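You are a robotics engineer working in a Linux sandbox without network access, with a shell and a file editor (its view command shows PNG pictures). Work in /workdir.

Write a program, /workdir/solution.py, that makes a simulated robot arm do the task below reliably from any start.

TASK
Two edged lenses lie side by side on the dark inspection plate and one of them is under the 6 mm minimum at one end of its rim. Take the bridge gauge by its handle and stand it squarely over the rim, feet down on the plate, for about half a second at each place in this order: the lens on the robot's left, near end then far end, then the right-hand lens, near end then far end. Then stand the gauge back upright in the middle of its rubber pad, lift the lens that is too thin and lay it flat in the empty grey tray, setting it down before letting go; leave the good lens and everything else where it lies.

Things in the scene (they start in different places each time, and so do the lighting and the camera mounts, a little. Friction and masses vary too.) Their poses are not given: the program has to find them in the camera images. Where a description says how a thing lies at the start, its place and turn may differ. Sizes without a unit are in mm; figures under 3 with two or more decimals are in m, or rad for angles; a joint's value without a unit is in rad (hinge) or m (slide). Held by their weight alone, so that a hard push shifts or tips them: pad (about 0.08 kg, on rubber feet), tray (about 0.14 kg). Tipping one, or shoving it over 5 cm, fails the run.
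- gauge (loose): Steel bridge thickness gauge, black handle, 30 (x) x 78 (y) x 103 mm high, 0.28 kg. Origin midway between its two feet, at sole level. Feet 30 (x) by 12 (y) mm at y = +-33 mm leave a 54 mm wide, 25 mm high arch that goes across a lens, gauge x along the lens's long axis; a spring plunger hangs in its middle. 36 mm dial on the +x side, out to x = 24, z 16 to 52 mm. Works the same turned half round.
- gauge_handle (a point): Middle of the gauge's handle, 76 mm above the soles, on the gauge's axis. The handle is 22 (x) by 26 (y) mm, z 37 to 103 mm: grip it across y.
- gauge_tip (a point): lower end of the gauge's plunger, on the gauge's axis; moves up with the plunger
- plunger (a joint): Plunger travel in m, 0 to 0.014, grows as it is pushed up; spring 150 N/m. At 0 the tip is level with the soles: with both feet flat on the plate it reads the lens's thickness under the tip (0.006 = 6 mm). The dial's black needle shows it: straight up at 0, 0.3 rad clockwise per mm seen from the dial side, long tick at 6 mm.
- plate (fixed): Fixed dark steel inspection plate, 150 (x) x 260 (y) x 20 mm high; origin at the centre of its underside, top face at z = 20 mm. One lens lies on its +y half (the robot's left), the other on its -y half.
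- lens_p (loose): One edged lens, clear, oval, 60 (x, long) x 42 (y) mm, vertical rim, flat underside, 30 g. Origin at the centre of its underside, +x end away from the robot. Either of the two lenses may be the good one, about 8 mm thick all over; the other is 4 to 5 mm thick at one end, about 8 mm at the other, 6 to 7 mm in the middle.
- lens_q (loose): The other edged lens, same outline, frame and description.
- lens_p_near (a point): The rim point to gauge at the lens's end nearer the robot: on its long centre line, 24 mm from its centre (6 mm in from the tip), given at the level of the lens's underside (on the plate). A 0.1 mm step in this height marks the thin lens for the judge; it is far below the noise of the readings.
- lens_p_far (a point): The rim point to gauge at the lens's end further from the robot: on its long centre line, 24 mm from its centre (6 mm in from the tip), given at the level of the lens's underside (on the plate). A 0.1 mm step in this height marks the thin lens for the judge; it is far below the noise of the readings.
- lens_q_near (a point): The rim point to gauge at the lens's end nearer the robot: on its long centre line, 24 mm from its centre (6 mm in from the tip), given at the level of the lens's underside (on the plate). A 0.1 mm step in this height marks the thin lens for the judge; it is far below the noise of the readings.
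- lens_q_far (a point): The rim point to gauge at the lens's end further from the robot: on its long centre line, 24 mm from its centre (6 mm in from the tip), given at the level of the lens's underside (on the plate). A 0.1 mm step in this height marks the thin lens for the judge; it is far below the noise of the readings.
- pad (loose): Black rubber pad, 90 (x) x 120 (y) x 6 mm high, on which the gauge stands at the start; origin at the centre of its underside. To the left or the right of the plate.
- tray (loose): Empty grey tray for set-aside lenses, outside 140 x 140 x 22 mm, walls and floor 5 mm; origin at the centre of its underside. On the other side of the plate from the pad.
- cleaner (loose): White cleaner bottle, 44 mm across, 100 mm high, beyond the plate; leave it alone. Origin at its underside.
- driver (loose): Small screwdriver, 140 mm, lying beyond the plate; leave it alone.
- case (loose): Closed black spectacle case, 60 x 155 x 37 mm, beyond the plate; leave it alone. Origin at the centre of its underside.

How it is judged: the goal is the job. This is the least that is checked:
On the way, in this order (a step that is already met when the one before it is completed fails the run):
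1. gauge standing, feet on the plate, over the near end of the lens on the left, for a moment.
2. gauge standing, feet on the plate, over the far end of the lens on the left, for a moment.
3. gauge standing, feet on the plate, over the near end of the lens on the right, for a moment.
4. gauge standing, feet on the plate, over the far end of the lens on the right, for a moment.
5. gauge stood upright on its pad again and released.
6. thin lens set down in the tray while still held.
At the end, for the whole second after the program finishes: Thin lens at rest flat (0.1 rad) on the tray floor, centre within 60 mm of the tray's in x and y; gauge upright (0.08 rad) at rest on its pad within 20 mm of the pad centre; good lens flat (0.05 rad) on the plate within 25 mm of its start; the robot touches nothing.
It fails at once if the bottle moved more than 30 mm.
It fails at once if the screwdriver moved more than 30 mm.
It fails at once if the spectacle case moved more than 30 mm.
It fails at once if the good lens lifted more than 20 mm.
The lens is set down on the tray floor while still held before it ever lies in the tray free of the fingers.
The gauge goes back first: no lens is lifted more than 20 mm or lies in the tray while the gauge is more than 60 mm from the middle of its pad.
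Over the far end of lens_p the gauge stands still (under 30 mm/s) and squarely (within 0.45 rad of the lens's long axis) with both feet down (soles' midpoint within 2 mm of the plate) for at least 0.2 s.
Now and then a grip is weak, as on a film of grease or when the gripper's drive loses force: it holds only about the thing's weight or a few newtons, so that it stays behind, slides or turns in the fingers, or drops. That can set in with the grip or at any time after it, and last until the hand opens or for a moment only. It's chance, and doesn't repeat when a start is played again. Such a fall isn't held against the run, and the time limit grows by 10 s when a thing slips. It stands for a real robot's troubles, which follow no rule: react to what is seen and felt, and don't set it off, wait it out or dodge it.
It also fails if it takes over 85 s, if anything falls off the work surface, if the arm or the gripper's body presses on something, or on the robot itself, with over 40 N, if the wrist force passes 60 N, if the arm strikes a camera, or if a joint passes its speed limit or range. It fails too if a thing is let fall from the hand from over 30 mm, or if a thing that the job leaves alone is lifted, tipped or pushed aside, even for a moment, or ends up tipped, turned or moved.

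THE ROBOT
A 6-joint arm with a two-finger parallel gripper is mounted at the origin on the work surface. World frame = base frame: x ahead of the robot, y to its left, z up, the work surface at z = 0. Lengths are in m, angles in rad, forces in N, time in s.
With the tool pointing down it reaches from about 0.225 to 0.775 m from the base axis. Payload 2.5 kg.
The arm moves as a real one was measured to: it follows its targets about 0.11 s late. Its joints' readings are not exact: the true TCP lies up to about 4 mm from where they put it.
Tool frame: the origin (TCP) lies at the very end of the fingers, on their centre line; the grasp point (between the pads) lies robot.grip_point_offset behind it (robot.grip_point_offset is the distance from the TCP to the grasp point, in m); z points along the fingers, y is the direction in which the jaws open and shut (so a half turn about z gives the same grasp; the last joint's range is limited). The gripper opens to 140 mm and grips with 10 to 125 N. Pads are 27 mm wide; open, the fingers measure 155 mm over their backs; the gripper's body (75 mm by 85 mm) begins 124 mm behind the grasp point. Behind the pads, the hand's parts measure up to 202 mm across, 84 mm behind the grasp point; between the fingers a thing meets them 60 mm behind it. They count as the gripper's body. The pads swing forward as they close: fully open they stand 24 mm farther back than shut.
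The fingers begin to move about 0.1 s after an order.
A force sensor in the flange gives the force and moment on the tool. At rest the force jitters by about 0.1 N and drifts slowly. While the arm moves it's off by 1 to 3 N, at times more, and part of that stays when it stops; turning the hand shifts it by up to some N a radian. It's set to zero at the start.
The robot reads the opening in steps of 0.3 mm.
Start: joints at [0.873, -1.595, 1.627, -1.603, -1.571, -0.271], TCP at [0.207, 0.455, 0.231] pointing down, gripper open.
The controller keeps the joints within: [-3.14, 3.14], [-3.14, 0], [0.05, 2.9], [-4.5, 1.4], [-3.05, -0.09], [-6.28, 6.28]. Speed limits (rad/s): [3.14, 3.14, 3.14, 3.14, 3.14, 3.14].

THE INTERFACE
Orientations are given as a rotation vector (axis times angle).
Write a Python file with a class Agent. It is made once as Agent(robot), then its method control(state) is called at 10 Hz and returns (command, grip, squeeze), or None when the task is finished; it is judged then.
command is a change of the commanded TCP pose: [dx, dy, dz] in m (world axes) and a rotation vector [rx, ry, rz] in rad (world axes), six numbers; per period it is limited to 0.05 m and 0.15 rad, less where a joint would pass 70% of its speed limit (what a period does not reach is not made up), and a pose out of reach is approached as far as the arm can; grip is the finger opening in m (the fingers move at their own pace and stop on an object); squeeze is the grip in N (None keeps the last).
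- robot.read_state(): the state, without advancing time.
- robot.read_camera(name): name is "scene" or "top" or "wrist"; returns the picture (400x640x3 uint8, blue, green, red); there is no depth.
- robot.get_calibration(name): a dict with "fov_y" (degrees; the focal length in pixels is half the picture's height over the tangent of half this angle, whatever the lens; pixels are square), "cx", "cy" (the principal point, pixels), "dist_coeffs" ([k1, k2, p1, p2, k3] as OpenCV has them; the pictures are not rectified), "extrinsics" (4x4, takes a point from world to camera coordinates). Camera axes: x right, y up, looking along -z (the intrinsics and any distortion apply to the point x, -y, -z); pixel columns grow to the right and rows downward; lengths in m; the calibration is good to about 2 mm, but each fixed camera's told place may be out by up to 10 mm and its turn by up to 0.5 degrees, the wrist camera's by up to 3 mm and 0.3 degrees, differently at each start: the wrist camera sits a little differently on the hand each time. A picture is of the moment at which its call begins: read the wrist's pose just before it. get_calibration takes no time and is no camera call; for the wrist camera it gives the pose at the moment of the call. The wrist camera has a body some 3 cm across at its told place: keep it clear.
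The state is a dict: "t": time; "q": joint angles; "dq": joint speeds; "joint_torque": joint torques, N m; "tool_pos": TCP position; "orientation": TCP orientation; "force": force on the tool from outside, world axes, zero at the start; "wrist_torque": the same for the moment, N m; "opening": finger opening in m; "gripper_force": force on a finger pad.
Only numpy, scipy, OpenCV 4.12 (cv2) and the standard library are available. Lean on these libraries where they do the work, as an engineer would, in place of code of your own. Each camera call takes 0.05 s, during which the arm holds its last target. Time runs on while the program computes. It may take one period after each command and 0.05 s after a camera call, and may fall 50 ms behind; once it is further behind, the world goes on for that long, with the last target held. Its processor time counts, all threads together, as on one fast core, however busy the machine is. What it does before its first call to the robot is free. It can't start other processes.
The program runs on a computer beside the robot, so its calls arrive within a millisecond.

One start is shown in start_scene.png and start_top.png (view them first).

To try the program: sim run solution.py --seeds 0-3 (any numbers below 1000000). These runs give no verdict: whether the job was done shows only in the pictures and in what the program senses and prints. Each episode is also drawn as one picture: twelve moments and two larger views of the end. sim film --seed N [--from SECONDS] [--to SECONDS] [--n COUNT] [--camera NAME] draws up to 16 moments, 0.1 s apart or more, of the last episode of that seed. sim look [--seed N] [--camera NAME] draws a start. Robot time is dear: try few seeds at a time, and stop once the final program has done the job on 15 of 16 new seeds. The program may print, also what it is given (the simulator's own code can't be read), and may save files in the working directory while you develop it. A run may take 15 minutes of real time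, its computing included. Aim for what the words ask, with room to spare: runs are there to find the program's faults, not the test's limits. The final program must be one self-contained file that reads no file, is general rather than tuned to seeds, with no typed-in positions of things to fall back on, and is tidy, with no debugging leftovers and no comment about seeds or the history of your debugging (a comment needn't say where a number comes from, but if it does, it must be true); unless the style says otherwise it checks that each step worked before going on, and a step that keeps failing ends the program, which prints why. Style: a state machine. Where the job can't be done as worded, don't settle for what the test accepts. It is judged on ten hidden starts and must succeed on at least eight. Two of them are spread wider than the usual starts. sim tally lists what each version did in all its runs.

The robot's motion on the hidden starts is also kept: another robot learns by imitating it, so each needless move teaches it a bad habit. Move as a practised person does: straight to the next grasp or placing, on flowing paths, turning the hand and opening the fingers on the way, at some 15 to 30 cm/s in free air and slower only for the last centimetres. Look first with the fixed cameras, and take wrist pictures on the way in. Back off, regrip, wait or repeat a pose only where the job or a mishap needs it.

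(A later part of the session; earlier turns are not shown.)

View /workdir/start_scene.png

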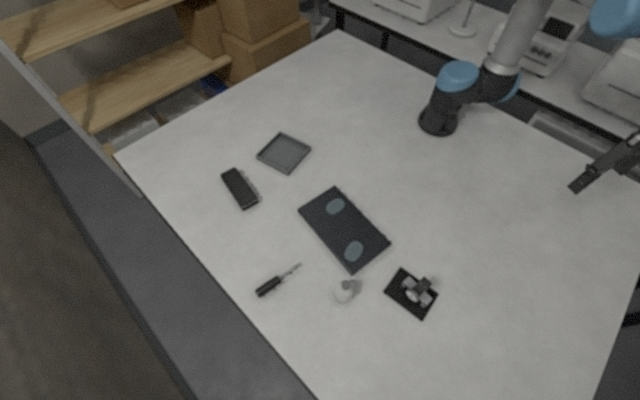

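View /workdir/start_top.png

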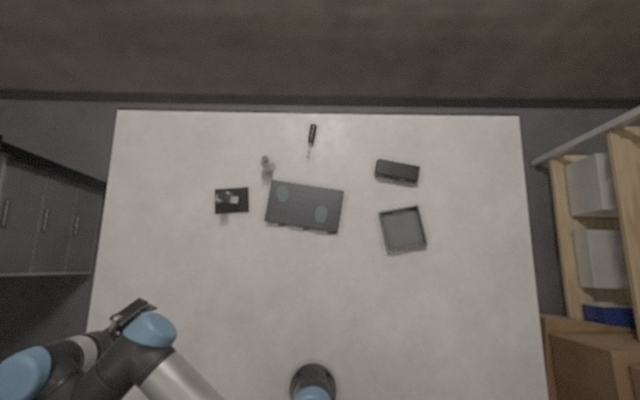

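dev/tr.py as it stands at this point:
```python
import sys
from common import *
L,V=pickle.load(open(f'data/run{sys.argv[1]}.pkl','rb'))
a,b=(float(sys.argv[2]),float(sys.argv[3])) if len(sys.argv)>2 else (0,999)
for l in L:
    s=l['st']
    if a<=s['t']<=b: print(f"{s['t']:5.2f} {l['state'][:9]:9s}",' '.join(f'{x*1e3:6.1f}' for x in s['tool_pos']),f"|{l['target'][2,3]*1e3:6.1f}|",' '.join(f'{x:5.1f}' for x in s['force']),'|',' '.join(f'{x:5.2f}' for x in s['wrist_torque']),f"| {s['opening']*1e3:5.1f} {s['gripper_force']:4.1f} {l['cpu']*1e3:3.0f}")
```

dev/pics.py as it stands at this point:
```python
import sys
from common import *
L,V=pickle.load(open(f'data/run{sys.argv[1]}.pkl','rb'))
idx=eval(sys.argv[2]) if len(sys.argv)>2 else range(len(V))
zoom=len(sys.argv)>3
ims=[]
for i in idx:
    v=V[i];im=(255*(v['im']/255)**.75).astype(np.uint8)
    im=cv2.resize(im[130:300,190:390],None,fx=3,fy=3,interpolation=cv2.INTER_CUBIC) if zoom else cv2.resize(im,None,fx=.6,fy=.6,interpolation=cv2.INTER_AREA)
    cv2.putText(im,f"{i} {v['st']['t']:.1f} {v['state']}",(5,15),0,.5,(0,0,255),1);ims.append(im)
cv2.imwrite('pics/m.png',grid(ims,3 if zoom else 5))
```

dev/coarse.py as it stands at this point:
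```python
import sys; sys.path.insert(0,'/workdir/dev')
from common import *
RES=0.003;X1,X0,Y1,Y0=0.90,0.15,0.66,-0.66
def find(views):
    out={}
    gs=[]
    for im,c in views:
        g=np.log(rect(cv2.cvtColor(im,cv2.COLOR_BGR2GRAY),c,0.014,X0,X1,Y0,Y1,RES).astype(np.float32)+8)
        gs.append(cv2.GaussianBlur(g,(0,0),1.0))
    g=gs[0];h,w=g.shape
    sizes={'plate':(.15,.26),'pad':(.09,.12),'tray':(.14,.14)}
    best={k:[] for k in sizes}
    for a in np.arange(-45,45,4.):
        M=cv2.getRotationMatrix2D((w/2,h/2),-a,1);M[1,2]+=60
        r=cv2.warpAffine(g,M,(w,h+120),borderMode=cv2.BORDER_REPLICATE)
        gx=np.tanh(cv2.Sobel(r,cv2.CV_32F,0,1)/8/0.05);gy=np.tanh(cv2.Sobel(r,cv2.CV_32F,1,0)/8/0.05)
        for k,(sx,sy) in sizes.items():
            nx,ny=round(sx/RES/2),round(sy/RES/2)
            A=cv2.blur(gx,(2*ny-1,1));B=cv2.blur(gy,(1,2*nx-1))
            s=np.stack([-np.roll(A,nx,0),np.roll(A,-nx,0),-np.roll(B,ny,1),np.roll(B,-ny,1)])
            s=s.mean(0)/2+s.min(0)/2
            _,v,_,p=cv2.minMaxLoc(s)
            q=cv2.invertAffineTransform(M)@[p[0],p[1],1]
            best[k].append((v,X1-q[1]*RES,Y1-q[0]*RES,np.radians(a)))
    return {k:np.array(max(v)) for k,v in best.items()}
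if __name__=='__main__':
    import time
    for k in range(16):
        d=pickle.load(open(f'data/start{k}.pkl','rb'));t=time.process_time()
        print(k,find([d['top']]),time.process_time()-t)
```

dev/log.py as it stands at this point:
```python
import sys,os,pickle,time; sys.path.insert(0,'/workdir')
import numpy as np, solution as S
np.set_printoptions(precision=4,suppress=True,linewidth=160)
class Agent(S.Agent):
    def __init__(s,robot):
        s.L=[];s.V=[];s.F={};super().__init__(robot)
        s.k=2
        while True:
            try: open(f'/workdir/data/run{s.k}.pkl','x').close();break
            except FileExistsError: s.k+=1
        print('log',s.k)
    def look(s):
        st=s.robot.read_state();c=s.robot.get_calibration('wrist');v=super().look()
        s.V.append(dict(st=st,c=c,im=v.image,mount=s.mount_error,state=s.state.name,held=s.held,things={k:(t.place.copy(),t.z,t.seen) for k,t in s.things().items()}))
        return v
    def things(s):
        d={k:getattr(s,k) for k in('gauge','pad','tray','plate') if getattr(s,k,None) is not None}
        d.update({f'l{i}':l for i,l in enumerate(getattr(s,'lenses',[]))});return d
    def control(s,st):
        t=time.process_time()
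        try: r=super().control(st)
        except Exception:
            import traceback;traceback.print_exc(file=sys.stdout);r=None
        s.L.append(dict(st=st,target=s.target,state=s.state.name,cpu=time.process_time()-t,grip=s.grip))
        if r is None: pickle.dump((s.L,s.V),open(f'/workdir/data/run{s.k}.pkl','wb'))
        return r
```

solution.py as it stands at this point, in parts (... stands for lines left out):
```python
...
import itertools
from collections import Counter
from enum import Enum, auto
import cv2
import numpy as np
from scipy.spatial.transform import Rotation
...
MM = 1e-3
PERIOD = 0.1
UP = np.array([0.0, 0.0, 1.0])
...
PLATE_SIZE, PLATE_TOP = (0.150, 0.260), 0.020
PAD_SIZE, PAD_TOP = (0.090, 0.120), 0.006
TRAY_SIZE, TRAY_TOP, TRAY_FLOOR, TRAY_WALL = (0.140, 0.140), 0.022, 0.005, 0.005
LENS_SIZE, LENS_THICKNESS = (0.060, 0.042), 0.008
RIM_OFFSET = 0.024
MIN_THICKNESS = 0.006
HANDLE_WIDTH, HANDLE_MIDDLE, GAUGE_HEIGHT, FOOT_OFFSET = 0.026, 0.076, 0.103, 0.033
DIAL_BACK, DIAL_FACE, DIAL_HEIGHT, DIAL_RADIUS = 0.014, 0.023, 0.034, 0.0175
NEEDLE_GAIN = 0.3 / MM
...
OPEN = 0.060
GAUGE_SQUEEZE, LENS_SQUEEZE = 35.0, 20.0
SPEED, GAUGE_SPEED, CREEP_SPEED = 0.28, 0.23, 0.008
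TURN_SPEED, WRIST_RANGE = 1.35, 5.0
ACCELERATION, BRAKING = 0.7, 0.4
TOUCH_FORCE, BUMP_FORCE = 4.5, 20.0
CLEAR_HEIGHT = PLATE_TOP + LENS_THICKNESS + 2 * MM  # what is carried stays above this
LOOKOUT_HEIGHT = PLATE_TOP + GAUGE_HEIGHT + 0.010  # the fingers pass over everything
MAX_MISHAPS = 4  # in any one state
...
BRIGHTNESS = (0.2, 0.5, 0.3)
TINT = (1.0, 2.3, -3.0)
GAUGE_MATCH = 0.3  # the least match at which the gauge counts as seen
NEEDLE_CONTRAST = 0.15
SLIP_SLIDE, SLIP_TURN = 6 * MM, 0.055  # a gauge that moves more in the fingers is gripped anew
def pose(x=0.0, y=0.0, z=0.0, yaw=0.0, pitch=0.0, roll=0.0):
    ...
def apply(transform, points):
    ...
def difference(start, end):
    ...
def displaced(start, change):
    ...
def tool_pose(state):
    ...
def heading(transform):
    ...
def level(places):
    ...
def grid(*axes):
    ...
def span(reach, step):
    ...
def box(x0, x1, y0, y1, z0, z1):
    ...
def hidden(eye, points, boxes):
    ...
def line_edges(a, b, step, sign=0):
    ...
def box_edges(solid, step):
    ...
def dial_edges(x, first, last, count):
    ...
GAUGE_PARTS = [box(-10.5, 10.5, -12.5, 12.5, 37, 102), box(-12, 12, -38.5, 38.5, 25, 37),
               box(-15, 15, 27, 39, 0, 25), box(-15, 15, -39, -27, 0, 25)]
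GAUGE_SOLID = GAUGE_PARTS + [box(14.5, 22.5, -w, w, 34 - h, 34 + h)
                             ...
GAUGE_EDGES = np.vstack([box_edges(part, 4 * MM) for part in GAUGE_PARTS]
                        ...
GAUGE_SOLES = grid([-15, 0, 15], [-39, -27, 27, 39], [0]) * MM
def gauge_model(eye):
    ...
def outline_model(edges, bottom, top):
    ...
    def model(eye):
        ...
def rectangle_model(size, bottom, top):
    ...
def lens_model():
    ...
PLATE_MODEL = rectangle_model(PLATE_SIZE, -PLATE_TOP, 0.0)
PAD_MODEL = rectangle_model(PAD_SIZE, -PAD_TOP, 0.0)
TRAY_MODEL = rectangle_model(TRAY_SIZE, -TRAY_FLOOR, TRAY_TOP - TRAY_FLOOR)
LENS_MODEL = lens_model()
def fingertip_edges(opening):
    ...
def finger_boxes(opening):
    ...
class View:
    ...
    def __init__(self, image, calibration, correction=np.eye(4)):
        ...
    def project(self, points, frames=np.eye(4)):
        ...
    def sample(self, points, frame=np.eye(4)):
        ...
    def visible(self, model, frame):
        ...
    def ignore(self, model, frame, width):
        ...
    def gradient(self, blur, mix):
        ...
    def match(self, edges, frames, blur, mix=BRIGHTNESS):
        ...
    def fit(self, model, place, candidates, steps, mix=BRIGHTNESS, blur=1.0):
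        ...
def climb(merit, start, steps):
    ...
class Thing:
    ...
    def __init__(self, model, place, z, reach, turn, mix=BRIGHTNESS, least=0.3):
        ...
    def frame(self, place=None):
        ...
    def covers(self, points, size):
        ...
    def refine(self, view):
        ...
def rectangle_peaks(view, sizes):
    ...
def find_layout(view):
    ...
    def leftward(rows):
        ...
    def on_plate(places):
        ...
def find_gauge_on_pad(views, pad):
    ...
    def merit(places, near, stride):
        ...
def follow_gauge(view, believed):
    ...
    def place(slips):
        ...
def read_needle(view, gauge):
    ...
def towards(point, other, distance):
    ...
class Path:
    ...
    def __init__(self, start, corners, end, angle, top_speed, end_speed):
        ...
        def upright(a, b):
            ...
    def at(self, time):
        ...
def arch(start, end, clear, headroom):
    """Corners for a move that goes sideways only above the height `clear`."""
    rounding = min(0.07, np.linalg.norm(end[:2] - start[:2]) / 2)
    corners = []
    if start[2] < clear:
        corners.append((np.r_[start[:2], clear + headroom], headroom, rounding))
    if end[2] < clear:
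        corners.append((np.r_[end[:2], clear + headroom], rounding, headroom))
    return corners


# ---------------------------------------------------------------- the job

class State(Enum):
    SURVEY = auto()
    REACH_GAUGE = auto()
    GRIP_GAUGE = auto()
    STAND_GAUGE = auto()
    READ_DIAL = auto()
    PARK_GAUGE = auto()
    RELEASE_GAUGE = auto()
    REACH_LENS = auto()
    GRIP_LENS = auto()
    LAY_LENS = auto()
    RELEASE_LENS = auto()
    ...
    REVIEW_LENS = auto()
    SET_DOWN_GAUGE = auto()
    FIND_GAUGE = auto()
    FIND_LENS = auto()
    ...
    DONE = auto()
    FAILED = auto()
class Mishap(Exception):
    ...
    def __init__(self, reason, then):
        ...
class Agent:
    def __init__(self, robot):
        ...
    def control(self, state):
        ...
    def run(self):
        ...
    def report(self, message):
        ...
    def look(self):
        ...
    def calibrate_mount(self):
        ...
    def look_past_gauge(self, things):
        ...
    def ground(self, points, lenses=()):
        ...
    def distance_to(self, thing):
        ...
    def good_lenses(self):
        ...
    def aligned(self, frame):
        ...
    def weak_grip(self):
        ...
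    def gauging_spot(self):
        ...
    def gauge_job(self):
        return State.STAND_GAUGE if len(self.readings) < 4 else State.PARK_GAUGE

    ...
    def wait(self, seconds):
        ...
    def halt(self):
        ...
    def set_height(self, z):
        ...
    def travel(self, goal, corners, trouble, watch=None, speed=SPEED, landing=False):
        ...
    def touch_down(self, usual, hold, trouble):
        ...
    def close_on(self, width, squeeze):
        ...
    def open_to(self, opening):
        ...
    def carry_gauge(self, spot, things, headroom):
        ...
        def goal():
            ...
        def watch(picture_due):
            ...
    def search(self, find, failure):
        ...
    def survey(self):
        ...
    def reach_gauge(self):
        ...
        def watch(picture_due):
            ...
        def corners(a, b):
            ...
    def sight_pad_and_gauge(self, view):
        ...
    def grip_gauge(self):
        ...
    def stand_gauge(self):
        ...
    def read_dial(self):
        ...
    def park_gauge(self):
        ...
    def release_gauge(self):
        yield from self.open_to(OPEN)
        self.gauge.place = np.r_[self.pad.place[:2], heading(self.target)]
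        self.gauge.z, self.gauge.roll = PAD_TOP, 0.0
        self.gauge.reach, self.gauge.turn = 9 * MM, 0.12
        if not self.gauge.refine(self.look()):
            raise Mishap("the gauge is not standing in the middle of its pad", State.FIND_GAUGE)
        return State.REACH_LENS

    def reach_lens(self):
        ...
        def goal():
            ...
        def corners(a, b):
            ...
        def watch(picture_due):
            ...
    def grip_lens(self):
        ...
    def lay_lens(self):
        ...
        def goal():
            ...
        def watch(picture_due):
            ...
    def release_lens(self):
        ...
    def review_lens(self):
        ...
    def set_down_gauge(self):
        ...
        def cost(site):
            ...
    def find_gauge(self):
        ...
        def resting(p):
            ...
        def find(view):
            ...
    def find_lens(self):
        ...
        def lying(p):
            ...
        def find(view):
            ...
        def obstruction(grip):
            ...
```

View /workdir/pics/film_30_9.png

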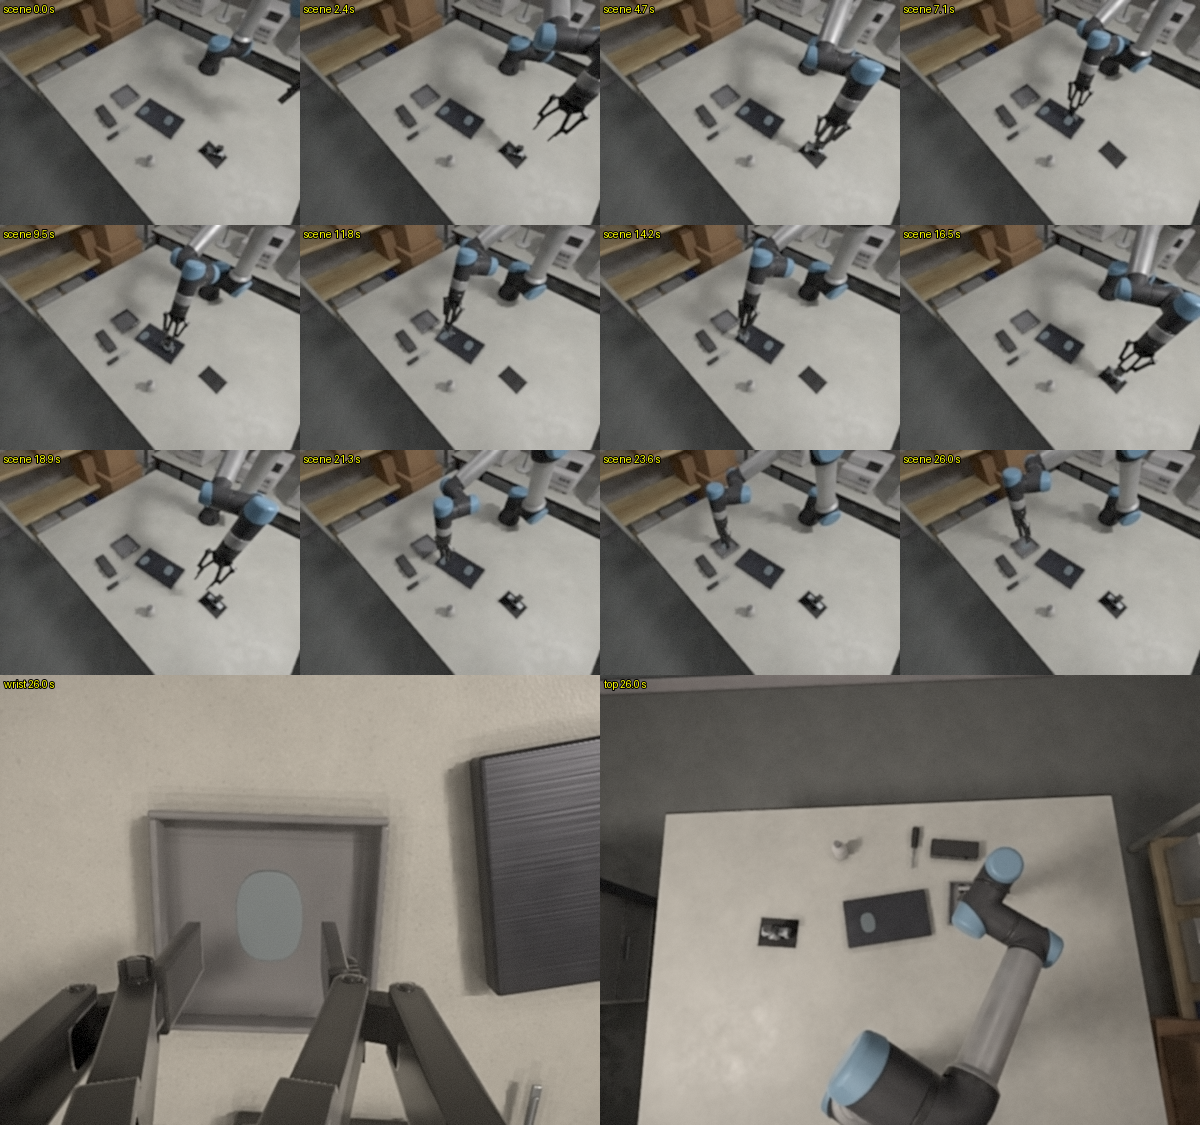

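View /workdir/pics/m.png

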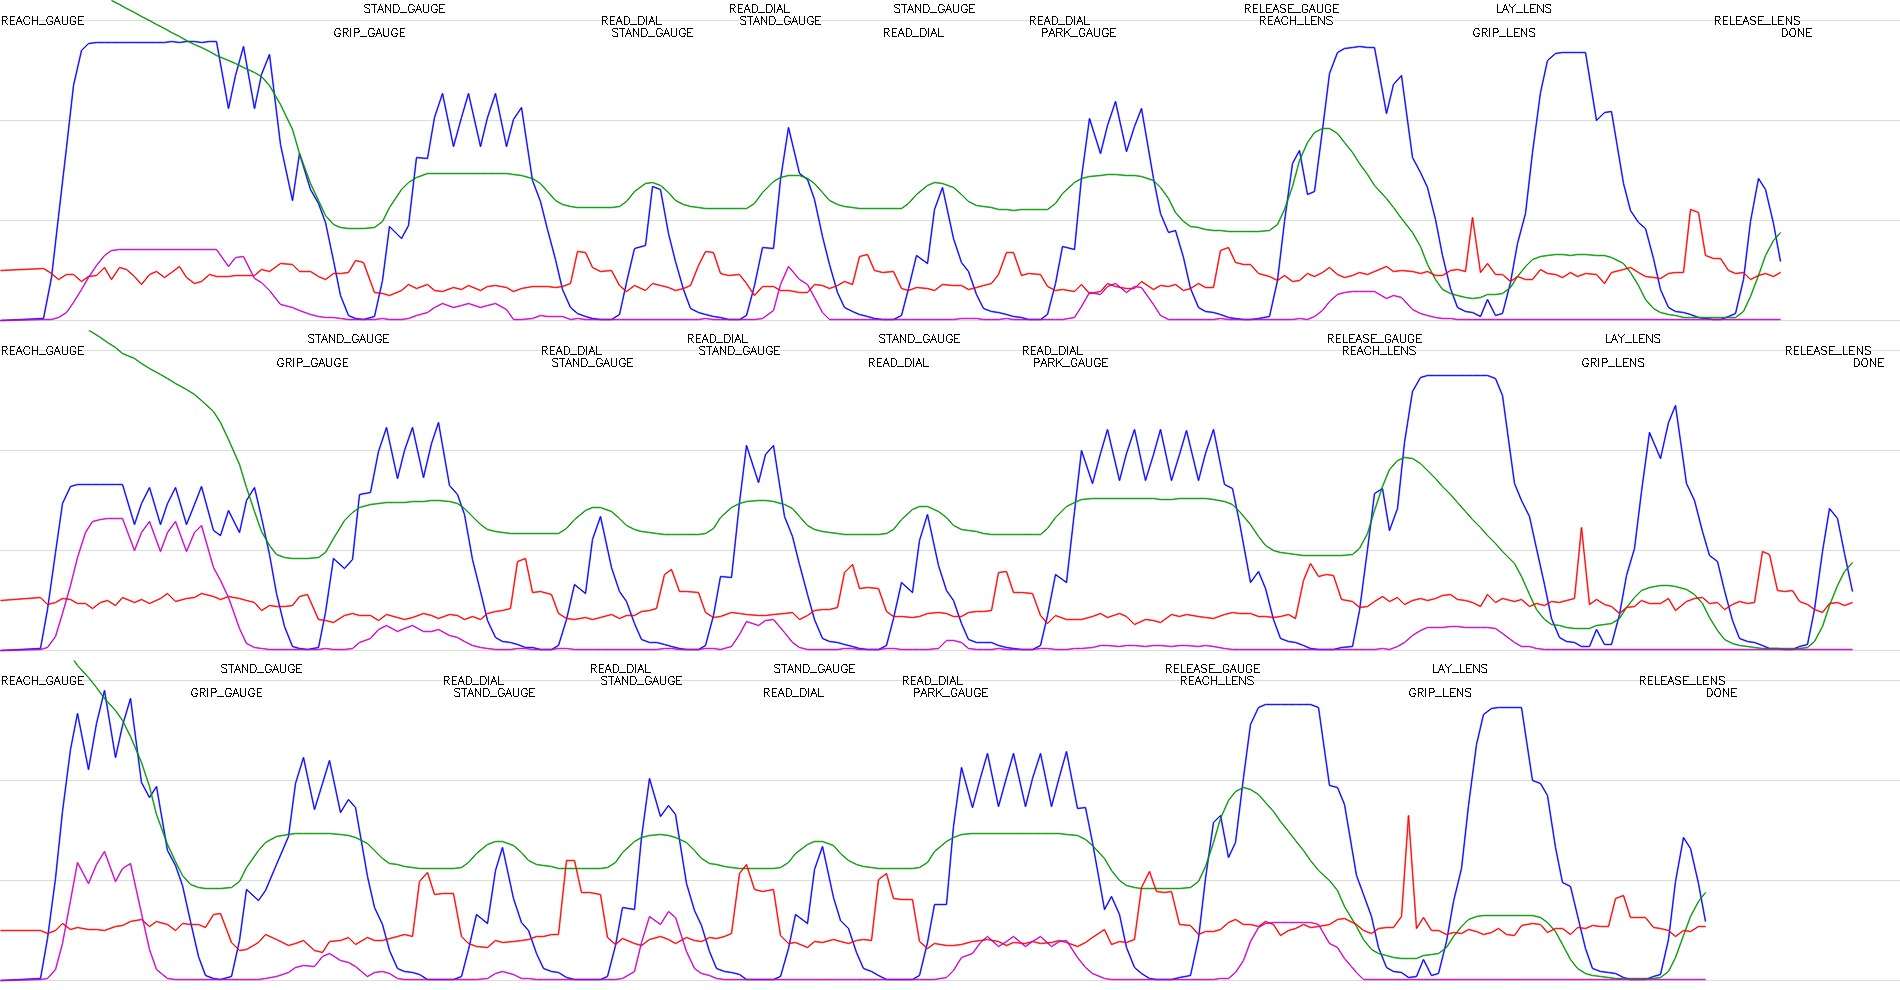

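```bash
cd /workdir; cat > dev/fault.py <<'E'
import sys; sys.path.insert(0,'/workdir/dev'); sys.path.insert(0,'/workdir')
import numpy as np, solution as S, log
class Agent(log.Agent):
    def __init__(s,robot):
        super().__init__(robot); s.loose=0; s.cfg=None; s.t0=None
    def survey(s):
        r=yield from super().survey()
        cfgs=eval(open('/workdir/dev/fault.txt').read()); s.cfg=cfgs[s.k%len(cfgs)]; print(s.cfg)
        s.faults=list(s.cfg['f'])
        if s.cfg.get('lens'):
            s.thin=s.lenses[s.cfg['lens']-1]; s.thin.reach=.03; s.readings=[1]*4
            return S.State.REACH_LENS
        return r
    def control(s,st):
        st=dict(st)
        if s.loose: st['gripper_force']=s.squeeze
        r=super().control(st)
        if r is None: return r
        c,g,q=r
        if s.faults and not s.loose and s.state.name==s.faults[0][0] and len(s.readings)==s.faults[0][1]:
            if s.t0 is None: s.t0=st['tool_pos'][:2].copy()
            goal={'LAY_LENS':s.tray,'PARK_GAUGE':s.pad}.get(s.state.name)
            goal=goal.place[:2] if goal else s.gauging_spot()[:2,3]
            frac=np.linalg.norm(st['tool_pos'][:2]-s.t0)/np.linalg.norm(goal-s.t0)
            if frac>=s.faults[0][2]:
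                s.faults.pop(0); s.loose=1; s.t0=None; s.w=st['opening']; print('inject',round(st['t'],1),st['tool_pos'])
        if s.loose:
            if g>0.03: s.loose=0
            elif s.state.name=='LAY_LENS':
                g=s.w+0.005; s.loose+=1
                if s.loose>3: s.loose=0
            else: g=0.0265
        if s.cfg.get('stop') and not s.faults and not s.loose and s.state.name in('READ_DIAL','REACH_LENS'):
            import pickle; pickle.dump((s.L,s.V),open(f'/workdir/data/run{s.k}.pkl','wb')); return None
        return c,g,q
E
cat > dev/fault.txt <<'E'
[dict(f=[('STAND_GAUGE',0,.15),('STAND_GAUGE',2,.3)],stop=1),dict(f=[('STAND_GAUGE',0,.45),('STAND_GAUGE',1,.2)],stop=1),
 dict(f=[('LAY_LENS',4,.02),('LAY_LENS',4,.35),('LAY_LENS',4,.8)],lens=1),dict(f=[('LAY_LENS',4,.15),('LAY_LENS',4,.5)],lens=2)]
E
sim run dev/fault.py --seeds 12-15
```

```text
seed 12: stopped at 9.62 s: the force at the wrist passed 60 N (9.62 s, 0.52 s of it while the program computed)
  peaks (forces smoothed over 0.04 s; joint_speed as a share of its limit): {'wrist_N': 74.02, 'joint_speed': 0.42}
  printed:
    log 15
    {'f': [('LAY_LENS', 4, 0.15), ('LAY_LENS', 4, 0.5)], 'lens': 2}
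    inject 5.2 [ 0.5427 -0.0493  0.0426]
      5.7 s  LAY_LENS: the lens has left the fingers
    find lens [ 0.5728 -0.1235 -1.5102] 0.0
    find lens [ 0.5406 -0.1191 -0.0852] 0.0
seed 13: ran (16.52 s, 0.82 s of it while the program computed)
  peaks (forces smoothed over 0.04 s; joint_speed as a share of its limit): {'wrist_N': 20.46, 'joint_speed': 0.26}
  printed:
    log 12
    {'f': [('STAND_GAUGE', 0, 0.15), ('STAND_GAUGE', 2, 0.3)], 'stop': 1}
    inject 3.8 [0.4531 0.315  0.0973]
      4.0 s  STAND_GAUGE: the gauge has slipped in the fingers
    find gauge [ 0.4562  0.2569 -0.0107] 0.4763733744621277 1.0 (1.8503717077085942e-18, 0.30418485403060913)
      8.7 s  READ_DIAL: left lens, near end: 7.4 mm
     10.5 s  READ_DIAL: left lens, far end: 4.1 mm
    inject 11.3 [0.4802 0.071  0.0972]
     11.6 s  STAND_GAUGE: the gauge has slipped in the fingers
    find gauge [ 0.474   0.0168 -0.2735] 0.3831454813480377 0.9155555555555556 (0.007666666666666675, 0.3647533655166626)
     15.2 s  READ_DIAL: right lens, near end: 7.9 mm
seed 14: ran (22.03 s, 0.98 s of it while the program computed)
  peaks (forces smoothed over 0.04 s; joint_speed as a share of its limit): {'wrist_N': 9.32, 'joint_speed': 0.25}
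  printed:
    log 13
    {'f': [('STAND_GAUGE', 0, 0.45), ('STAND_GAUGE', 1, 0.2)], 'stop': 1}
    inject 6.6 [ 0.5064 -0.1589  0.0974]
      6.8 s  STAND_GAUGE: the gauge has slipped in the fingers
    find gauge [ 0.5336 -0.1018  0.0045] 0.4079943001270294 0.9718875502008032 (-6.666666666666488e-05, 0.3809037208557129)
      9.5 s  STAND_GAUGE: the gauge has slipped in the fingers
    find gauge [ 0.5343 -0.1022  0.0334] 0.4079703986644745 0.9395161290322581 (1.8503717077085942e-18, 0.43491899967193604)
     14.4 s  READ_DIAL: left lens, near end: 7.8 mm
    inject 15.1 [0.6131 0.0665 0.0961]
     17.4 s  STAND_GAUGE: nothing was touched on the way down
    find gauge [0.6444 0.0676 0.0375] 0.4473693072795868 0.7990196078431373 (0.007666666666666675, 0.39953136444091797)
     20.7 s  READ_DIAL: left lens, far end: 7.9 mm
seed 15: ran (22.19 s, 0.79 s of it while the program computed)
  peaks (forces smoothed over 0.04 s; joint_speed as a share of its limit): {'wrist_N': 16.51, 'joint_speed': 0.47}
  printed:
    log 14
    {'f': [('LAY_LENS', 4, 0.02), ('LAY_LENS', 4, 0.35), ('LAY_LENS', 4, 0.8)], 'lens': 1}
    inject 5.2 [0.5916 0.0158 0.0362]
      5.7 s  LAY_LENS: the lens has left the fingers
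    find lens [ 0.5811 -0.0258 -0.1258] 0.02
    find lens [ 0.5807 -0.024  -0.1708] 0.02
    inject 12.3 [ 0.5519 -0.1587  0.042 ]
     12.9 s  LAY_LENS: the lens has left the fingers
    find lens [ 0.5371 -0.2177 -3.2604] 0.0
    find lens [ 0.5382 -0.2162 -3.3654] 0.0
    inject 19.1 [ 0.5204 -0.3     0.0311]
     20.8 s  RELEASE_LENS: the thin lens lies in the tray
seed 12 drawn, picture: /workdir/pics/film_34_12.png
seed 13 drawn, picture: /workdir/pics/film_34_13.png
seed 14 drawn, picture: /workdir/pics/film_34_14.png
seed 15 drawn, picture: /workdir/pics/film_34_15.png
4 run
```

```bash
cd /workdir; sim film --seed 12 --from 5 --to 9.6 --n 12 --camera wrist; python3 dev/tr.py 13 6.3 10.2;python3 dev/tr.py 13 14.8 17.6; python3 dev/tr.py 14 5 9;python3 dev/tr.py 14 18.8 21;  python3 dev/pics.py 14; cp pics/m.png pics/m2.png; python3 dev/pics.py 13 "range(4,len(V))"
```

```text
picture: /workdir/pics/part_0_12.png
 6.33 STAND_GAU  489.8 -201.7   97.5 |  97.8|  -2.2  -0.4  -4.1 | -0.04 -0.88  0.01 |  25.1 35.2  25
 6.47 STAND_GAU  499.1 -177.5   97.4 |  97.7|  -1.2  -0.7  -3.0 | -0.31 -0.77  0.10 |  25.1 35.2   0
 6.58 STAND_GAU  506.4 -158.9   97.4 |  97.6|   0.2  -0.2  -2.5 | -0.06 -0.87  0.03 |  25.1 35.2   0
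 6.67 STAND_GAU  514.5 -137.9   97.3 |  97.6|   0.1   1.8  -2.9 | -0.03 -0.88  0.01 |  25.1 35.0  22
 6.83 SET_DOWN_  523.9 -113.9   97.4 |  97.5|  -0.2  -0.3  -0.9 | -0.07 -0.58  0.02 |  26.4 35.0  18
 6.97 SET_DOWN_  530.0  -97.9   97.4 |  97.5|  -0.4   1.7   0.3 |  0.33 -0.67 -0.08 |  26.4 35.0   0
 7.08 SET_DOWN_  528.9 -100.5   97.4 |  97.5|  -0.8   0.5  -0.4 |  0.10 -0.58 -0.01 |  26.4 35.0   0
 7.17 FIND_GAUG  528.6 -101.4   97.4 |  97.5|  -0.4   0.7   0.1 |  0.16 -0.61 -0.04 |  26.4 35.0  23
 7.33 FIND_GAUG  528.5 -101.6   97.4 |  97.5|  -0.3   1.1  -0.1 |  0.18 -0.61 -0.05 |  26.4  0.3   0
 7.42 FIND_GAUG  528.5 -101.6   97.4 |  97.5|  -1.0   0.2  -0.5 | -0.00 -0.58  0.02 |  48.8  0.0   0
 7.53 FIND_GAUG  528.5 -101.6   97.4 |  97.5|  -0.5   0.3  -0.2 | -0.01 -0.56  0.02 |  73.9  0.0   0
 7.62 FIND_GAUG  528.5 -101.7   97.4 |  97.5|  -1.1   0.3  -0.5 | -0.01 -0.57  0.01 |  80.0  0.0   0
 7.72 FIND_GAUG  528.5 -101.7   97.4 |  97.5|  -0.6   0.5  -0.8 | -0.01 -0.58  0.01 |  80.0  0.0   0
 7.83 REACH_GAU  528.5 -101.7   97.4 |  94.2|  -0.7   0.4  -0.4 | -0.01 -0.57  0.01 |  80.0  0.0 310
 8.22 REACH_GAU  528.6 -101.7   96.7 |  84.5|  -0.5   0.4   0.0 | -0.01 -0.56  0.01 |  80.0  0.0   0
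 8.32 REACH_GAU  528.7 -101.7   92.8 |  71.7|  -1.1   1.0   1.6 | -0.00 -0.56  0.03 |  60.7  0.0   0
 8.43 REACH_GAU  528.6 -101.8   83.8 |  62.5|  -1.4   0.4   1.0 | -0.01 -0.57  0.03 |  60.0  0.0   0
 8.53 REACH_GAU  528.3 -101.7   72.3 |  57.0|   0.2  -0.0  -0.0 |  0.01 -0.58  0.00 |  60.0  0.0   0
 8.62 REACH_GAU  528.1 -101.6   63.2 |  55.0|  -0.8   0.3  -0.8 |  0.02 -0.59  0.02 |  60.0  0.0   0
 8.72 GRIP_GAUG  528.0 -101.6   57.7 |  55.0|  -0.1   1.1  -0.2 |  0.03 -0.59 -0.01 |  60.0  0.0   0
 8.82 GRIP_GAUG  528.0 -101.6   55.4 |  55.0|  -0.6   0.7   0.0 |  0.02 -0.58  0.02 |  60.0  0.0   0
 8.93 GRIP_GAUG  528.0 -101.7   54.9 |  55.0|  -1.0   1.0  -0.2 |  0.00 -0.57  0.01 |  37.6  0.0   0
 9.03 GRIP_GAUG  528.2 -101.7   55.1 |  55.0|  -0.8   1.2   2.3 |  0.15 -0.36  0.02 |  25.1 34.5   0
 9.12 STAND_GAU  528.2 -101.7   55.1 |  58.5|  -0.8   0.9   2.9 |  0.13 -0.32  0.02 |  25.1 34.6  27
 9.28 STAND_GAU  528.0 -101.6   55.5 |  68.3|  -0.9   0.9  -2.5 |  0.02 -0.84  0.02 |  25.1 34.1   0
 9.38 STAND_GAU  527.8 -101.6   59.3 |  82.2|  -1.2   0.1  -4.5 | -0.01 -0.81  0.03 |  25.1 34.1   0
 9.47 SET_DOWN_  527.8 -101.6   68.7 |  77.5|   0.3   1.2  -2.5 |  0.02 -0.77  0.01 |  24.7 34.1  25
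 9.62 SET_DOWN_  528.4 -101.8   80.1 |  77.5|  -0.8   0.6   0.4 | -0.01 -0.58  0.02 |  24.4 34.2   0
 9.72 SET_DOWN_  528.2 -101.8   78.3 |  77.5|   0.0  -0.0   4.1 | -0.17 -0.45  0.10 |  24.4 35.9   0
 9.82 FIND_GAUG  528.2 -101.8   77.7 |  77.5|  -0.4   0.1   4.1 | -0.17 -0.41  0.10 |  24.4 36.5  20
 9.97 FIND_GAUG  528.2 -101.8   77.6 |  77.5|  -0.7   0.5   4.1 | -0.15 -0.38  0.10 |  24.4 36.6   0
10.07 FIND_GAUG  528.0 -101.6   77.3 |  77.5|  -0.6   0.8  -0.2 |  0.01 -0.57  0.01 |  46.8  0.0   0
10.18 FIND_GAUG  527.9 -101.6   77.3 |  77.5|  -0.7   0.8   0.1 |  0.00 -0.58  0.01 |  71.9  0.0   0
14.87 STAND_GAU  596.4   65.8   87.9 |  96.7|  -0.5   0.1  -3.4 |  0.05 -0.77 -0.00 |  25.1 38.0  41
15.02 STAND_GAU  602.2   66.1   94.2 |  96.9|  -2.9  -0.2  -2.9 |  0.04 -0.63  0.01 |  25.1 38.0   0
15.12 STAND_GAU  613.1   66.5   96.1 |  95.1|   0.7  -0.1  -1.9 |  0.05 -0.76  0.01 |  25.1 38.0   0
15.22 STAND_GAU  626.7   67.1   96.2 |  89.6|  -1.1   1.6  -1.7 |  0.03 -0.94  0.01 |  25.1 35.0  42
15.37 STAND_GAU  639.0   67.5   93.8 |  83.9|  -0.6   0.3  -0.3 |  0.01 -0.61  0.00 |  26.4 35.0   0
15.47 STAND_GAU  642.9   67.8   89.3 |  81.3|  -0.1   0.3   0.9 |  0.03 -0.64 -0.00 |  26.4 35.0   0
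15.57 STAND_GAU  643.6   67.9   84.2 |  80.5|  -0.3  -0.1   0.3 |  0.03 -0.60  0.01 |  26.4 35.0   1
15.67 STAND_GAU  643.7   67.9   81.5 |  79.7|  -0.9   0.1   0.1 |  0.04 -0.59  0.02 |  26.4 35.0   1
15.77 STAND_GAU  643.8   67.9   80.4 |  78.9|  -0.4   0.1   0.4 |  0.05 -0.58  0.01 |  26.4 35.0   0
15.87 STAND_GAU  643.8   67.9   79.6 |  78.1|  -1.1   0.4   0.3 |  0.03 -0.58  0.02 |  26.4 35.0   0
15.97 STAND_GAU  643.8   67.9   78.8 |  77.3|  -1.2   1.1  -0.2 |  0.04 -0.58  0.02 |  26.4 35.0   0
16.07 STAND_GAU  643.8   67.9   78.0 |  76.5|  -1.1   0.9   0.2 |  0.02 -0.58  0.02 |  26.4 35.0   0
16.17 STAND_GAU  643.8   67.9   77.2 |  75.7|  -0.5   0.9   0.4 |  0.03 -0.57 -0.00 |  26.4 35.0   0
16.27 STAND_GAU  643.8   67.9   76.4 |  74.9|  -0.6   0.7   0.1 |  0.03 -0.58  0.01 |  26.4 35.0   0
16.37 STAND_GAU  643.8   67.9   75.6 |  74.1|  -0.5   0.8  -0.2 |  0.03 -0.57 -0.00 |  26.4 35.0   0
16.47 STAND_GAU  643.8   67.9   74.8 |  73.3|  -0.1   0.0   0.3 |  0.04 -0.57  0.01 |  26.4 35.0   0
16.57 STAND_GAU  643.8   67.9   74.0 |  72.5|  -0.4   0.6   0.1 |  0.03 -0.57  0.00 |  26.4 35.0   0
16.67 STAND_GAU  643.8   67.9   73.2 |  71.7|  -0.4   0.5   0.0 |  0.03 -0.57 -0.00 |  26.4 35.0   0
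16.77 STAND_GAU  643.8   67.9   72.4 |  70.9|  -0.4   0.6   0.4 |  0.03 -0.57  0.00 |  26.4 35.0   0
16.87 STAND_GAU  643.8   67.9   71.6 |  70.1|  -0.7  -0.1   0.2 |  0.04 -0.58  0.01 |  26.4 35.0   0
16.97 STAND_GAU  643.8   67.9   70.8 |  69.3|  -0.1   0.0   0.7 |  0.05 -0.56  0.00 |  26.4 35.0   0
17.07 STAND_GAU  643.8   67.9   70.0 |  68.5|  -0.6   0.7   0.5 |  0.04 -0.57  0.01 |  26.4 35.0   0
17.17 STAND_GAU  643.8   67.9   69.2 |  67.7|  -0.5   0.5   0.6 |  0.04 -0.58  0.00 |  26.4 35.0   0
17.27 STAND_GAU  643.8   67.9   68.4 |  66.9|  -0.6   1.1   0.7 |  0.03 -0.57  0.00 |  26.4 35.0   1
17.37 SET_DOWN_  643.8   67.9   67.6 |  67.2|  -0.2   1.1   0.4 |  0.03 -0.57 -0.00 |  26.4 35.0   0
17.47 SET_DOWN_  643.8   67.9   66.9 |  67.2|  -0.6   0.9   0.5 |  0.04 -0.59  0.01 |  26.4 35.0   0
17.57 SET_DOWN_  643.8   67.9   66.9 |  67.2|  -0.3   0.6   0.8 |  0.03 -0.57  0.01 |  26.4 35.0   0
 5.08 LAY_LENS   593.5   25.0   29.4 |  40.9|   0.8  -1.7   1.5 |  0.21 -0.05 -0.07 |  40.3 20.8   0
 5.18 LAY_LENS   591.6   15.8   36.2 |  42.8|   1.7  -0.8   0.1 |  0.21 -0.00 -0.07 |  40.3 20.8   0
 5.28 LAY_LENS   587.7   -1.6   40.4 |  43.0|   0.8  -1.2   0.9 |  0.18 -0.04 -0.03 |  40.3 20.0   0
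 5.38 LAY_LENS   582.5  -25.5   42.5 |  43.0|   0.9  -2.7   1.7 |  0.12 -0.02 -0.06 |  45.4 20.0   0
 5.48 LAY_LENS   576.5  -52.0   43.0 |  43.0|  -0.1  -1.8   1.8 |  0.07 -0.02 -0.06 |  45.4  0.0   0
 5.58 LAY_LENS   570.4  -79.1   43.1 |  43.0|   0.6  -1.7  -1.0 |  0.06 -0.03 -0.03 |  45.4  0.0   0
 5.68 FIND_LENS  564.3 -106.2   43.1 |  43.0|  -0.1  -2.6   0.3 |  0.07 -0.01 -0.06 |  23.1  0.0   0
 5.78 FIND_LENS  559.7 -126.1   43.0 |  43.0|  -0.7  -5.4   0.5 | -0.49  0.13 -0.04 |   0.7  0.0   0
 5.88 FIND_LENS  559.8 -125.2   43.1 |  43.0|   0.2  -1.9   0.1 |  0.12 -0.01 -0.06 |   0.0  0.0   0
 5.98 FIND_LENS  560.0 -124.2   43.1 |  43.0|   0.3  -2.3   0.3 |  0.10 -0.00 -0.07 |   0.0  0.0   0
 6.08 FIND_LENS  560.1 -124.1   43.1 |  43.0|   0.3  -2.2   0.5 |  0.08 -0.00 -0.07 |   0.0  0.0   0
 6.18 FIND_LENS  560.1 -124.0   43.1 |  43.0|   0.3  -2.3   0.3 |  0.08 -0.00 -0.07 |  22.4  0.0   0
 6.28 FIND_LENS  560.1 -124.0   43.1 |  43.0|   0.4  -2.2   0.5 |  0.08 -0.01 -0.07 |  47.5  0.0   1
 6.38 FIND_LENS  560.1 -124.0   43.1 |  43.0|   0.3  -2.3   0.5 |  0.07 -0.00 -0.07 |  69.2  0.0   0
 6.48 FIND_LENS  560.1 -124.0   43.1 |  43.0|   0.1  -2.6   0.5 |  0.06 -0.00 -0.07 |  69.8  0.0   0
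 6.58 FIND_LENS  560.1 -124.0   43.1 |  46.0|   0.4  -2.6   0.3 |  0.08 -0.01 -0.06 |  69.8  0.0 173
 6.85 FIND_LENS  560.0 -124.0   43.6 |  54.6|   0.1  -1.6   0.1 |  0.07  0.00 -0.06 |  69.8  0.0   0
 6.95 FIND_LENS  559.9 -124.0   47.1 |  69.1|   0.3  -1.4  -0.2 |  0.07  0.02 -0.07 |  69.8  0.0   1
 7.05 FIND_LENS  559.9 -123.9   55.7 |  89.3|   0.2  -1.6  -0.2 |  0.06  0.01 -0.06 |  69.8  0.0   0
 7.15 FIND_LENS  560.0 -124.0   70.1 | 110.5|   0.7  -2.0  -1.2 |  0.08  0.02 -0.08 |  69.8  0.0   0
 7.25 FIND_LENS  560.2 -124.1   89.3 | 128.3|   1.3  -2.4   0.3 |  0.07  0.02 -0.06 |  69.8  0.0   0
 7.35 FIND_LENS  560.3 -124.2  109.6 | 142.8|   1.5  -1.3   0.5 |  0.05  0.00 -0.04 |  69.8  0.0   0
 7.45 FIND_LENS  560.0 -124.0  127.3 | 151.7|  -0.3  -1.2   1.4 |  0.09  0.11 -0.05 |  69.8  0.0   0
 7.55 FIND_LENS  558.6 -123.8  141.5 | 153.0|  -0.2  -1.3   2.8 |  0.04 -0.08 -0.04 |  69.8  0.0   1
 7.65 FIND_LENS  554.4 -122.9  150.0 | 153.0|   0.7  -2.5   1.6 | -0.02 -0.30 -0.05 |  69.8  0.0   0
 7.75 FIND_LENS  548.0 -121.5  152.4 | 153.0|   1.2  -1.7   0.2 | -0.05 -0.37 -0.05 |  69.8  0.0   0
 7.85 FIND_LENS  543.3 -120.4  152.8 | 153.0|   1.9  -3.2   1.1 | -0.02 -0.36 -0.09 |  69.8  0.0   0
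 7.95 FIND_LENS  541.1 -119.9  153.0 | 153.0|   0.5  -2.2   0.1 | -0.03 -0.33 -0.07 |  69.8  0.0   0
 8.05 REACH_LEN  540.6 -119.8  153.1 | 152.5|   0.3  -1.6   0.1 | -0.04 -0.36 -0.06 |  69.8  0.0 170
 8.32 REACH_LEN  540.8 -119.1  153.0 | 151.0|   0.2  -2.0   0.1 | -0.08 -0.33 -0.07 |  69.8  0.0   0
 8.43 REACH_LEN  542.5 -115.2  152.4 | 149.1|  -0.2  -3.1   0.0 | -0.12 -0.35 -0.07 |  78.0  0.0   1
 8.53 REACH_LEN  546.2 -106.6  151.0 | 147.3|  -0.1  -3.6   0.4 | -0.07 -0.37 -0.06 |  78.0  0.0  17
 8.68 REACH_LEN  551.5  -93.6  148.9 | 145.4|  -0.5  -2.1  -0.1 | -0.13 -0.33 -0.04 |  78.0  0.0   0
 8.78 REACH_LEN  556.1  -83.2  147.3 | 141.8|   0.9  -3.7   0.5 | -0.07 -0.32 -0.09 |  78.0  0.0   0
 8.88 REACH_LEN  561.0  -71.5  145.1 | 134.9|   0.4  -3.3   1.3 | -0.05 -0.30 -0.07 |  78.0  0.0  12
18.84 LAY_LENS   529.7 -254.3   41.6 |  38.5|  -1.0  -0.3   1.4 |  0.27 -0.07 -0.05 |  58.6  9.4   0
18.94 LAY_LENS   526.1 -272.7   41.1 |  31.7|  -2.3  -3.1   0.8 |  0.06 -0.05 -0.07 |  58.6  9.4   0
19.04 LAY_LENS   522.6 -289.7   37.9 |  21.1|  -1.7  -4.3   0.3 | -0.05 -0.02 -0.07 |  58.6  9.4   1
19.14 LAY_LENS   520.4 -300.0   31.1 |  11.5|  -1.7  -4.1   0.7 | -0.08 -0.01 -0.07 |  58.6  9.4   0
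19.24 LAY_LENS   519.6 -303.1   21.4 |   5.5|  -1.9  -4.0   0.3 |  0.02 -0.03 -0.08 |  58.6 20.0   0
19.34 LAY_LENS   519.4 -303.6   12.5 |   2.9|  -1.6  -2.4   1.0 |  0.04 -0.05 -0.08 |  63.7 20.0   0
19.44 LAY_LENS   519.4 -303.6    6.4 |   2.1|  -2.0  -2.8   0.9 |  0.04 -0.06 -0.09 |  63.7  0.0   0
19.54 LAY_LENS   519.4 -303.6    3.4 |   1.3|  -1.0  -2.5   0.6 |  0.07 -0.04 -0.07 |  63.7  0.0   0
19.64 LAY_LENS   519.8 -304.0    3.0 |   2.8|  -3.9  -0.9  15.6 |  0.82  0.94 -0.08 |  58.0 19.1   0
19.74 LAY_LENS   520.0 -304.1    3.0 |   2.8|  -2.7  -1.7  13.1 |  0.51  0.64 -0.06 |  58.0 18.9   0
19.84 LAY_LENS   519.8 -304.0    3.2 |   2.8|  -1.0  -3.1   4.1 | -0.07 -0.17 -0.06 |  58.0 19.7   0
19.94 RELEASE_L  519.7 -303.9    3.2 |   2.8|  -0.6  -3.3   4.1 | -0.08 -0.19 -0.06 |  58.0 19.7   0
20.04 RELEASE_L  519.7 -303.9    3.2 |   2.8|  -0.5  -3.5   3.9 | -0.09 -0.19 -0.06 |  58.0 19.7   0
20.14 RELEASE_L  519.5 -303.7    2.9 |   6.2|  -1.3  -2.7   0.7 |  0.06 -0.03 -0.06 |  77.3  0.0   0
20.24 RELEASE_L  519.4 -303.6    3.5 |  16.3|  -1.0  -2.9   0.2 |  0.07 -0.02 -0.05 |  78.0  0.0   0
20.34 RELEASE_L  519.3 -303.5    7.5 |  32.0|  -1.0  -2.3  -0.5 |  0.08 -0.02 -0.06 |  78.0  0.0   0
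20.44 RELEASE_L  519.3 -303.5   17.3 |  45.4|  -1.3  -2.8  -1.1 |  0.10 -0.02 -0.07 |  78.0  0.0   0
20.54 RELEASE_L  519.5 -303.7   31.5 |  55.1|  -2.2  -3.0   0.6 |  0.10 -0.04 -0.08 |  78.0  0.0   0
20.64 RELEASE_L  519.6 -303.8   44.6 |  60.8|  -1.3  -3.7   1.4 |  0.09 -0.04 -0.07 |  78.0  0.0   0
20.74 RELEASE_L  519.6 -303.8   54.3 |  62.8|  -1.2  -3.4   0.8 |  0.08 -0.04 -0.07 |  78.0  0.0   0
20.84 DONE       519.6 -303.8   60.1 |  62.8|  -1.2  -3.0   0.7 |  0.08 -0.04 -0.07 |  78.0  0.0  23
```

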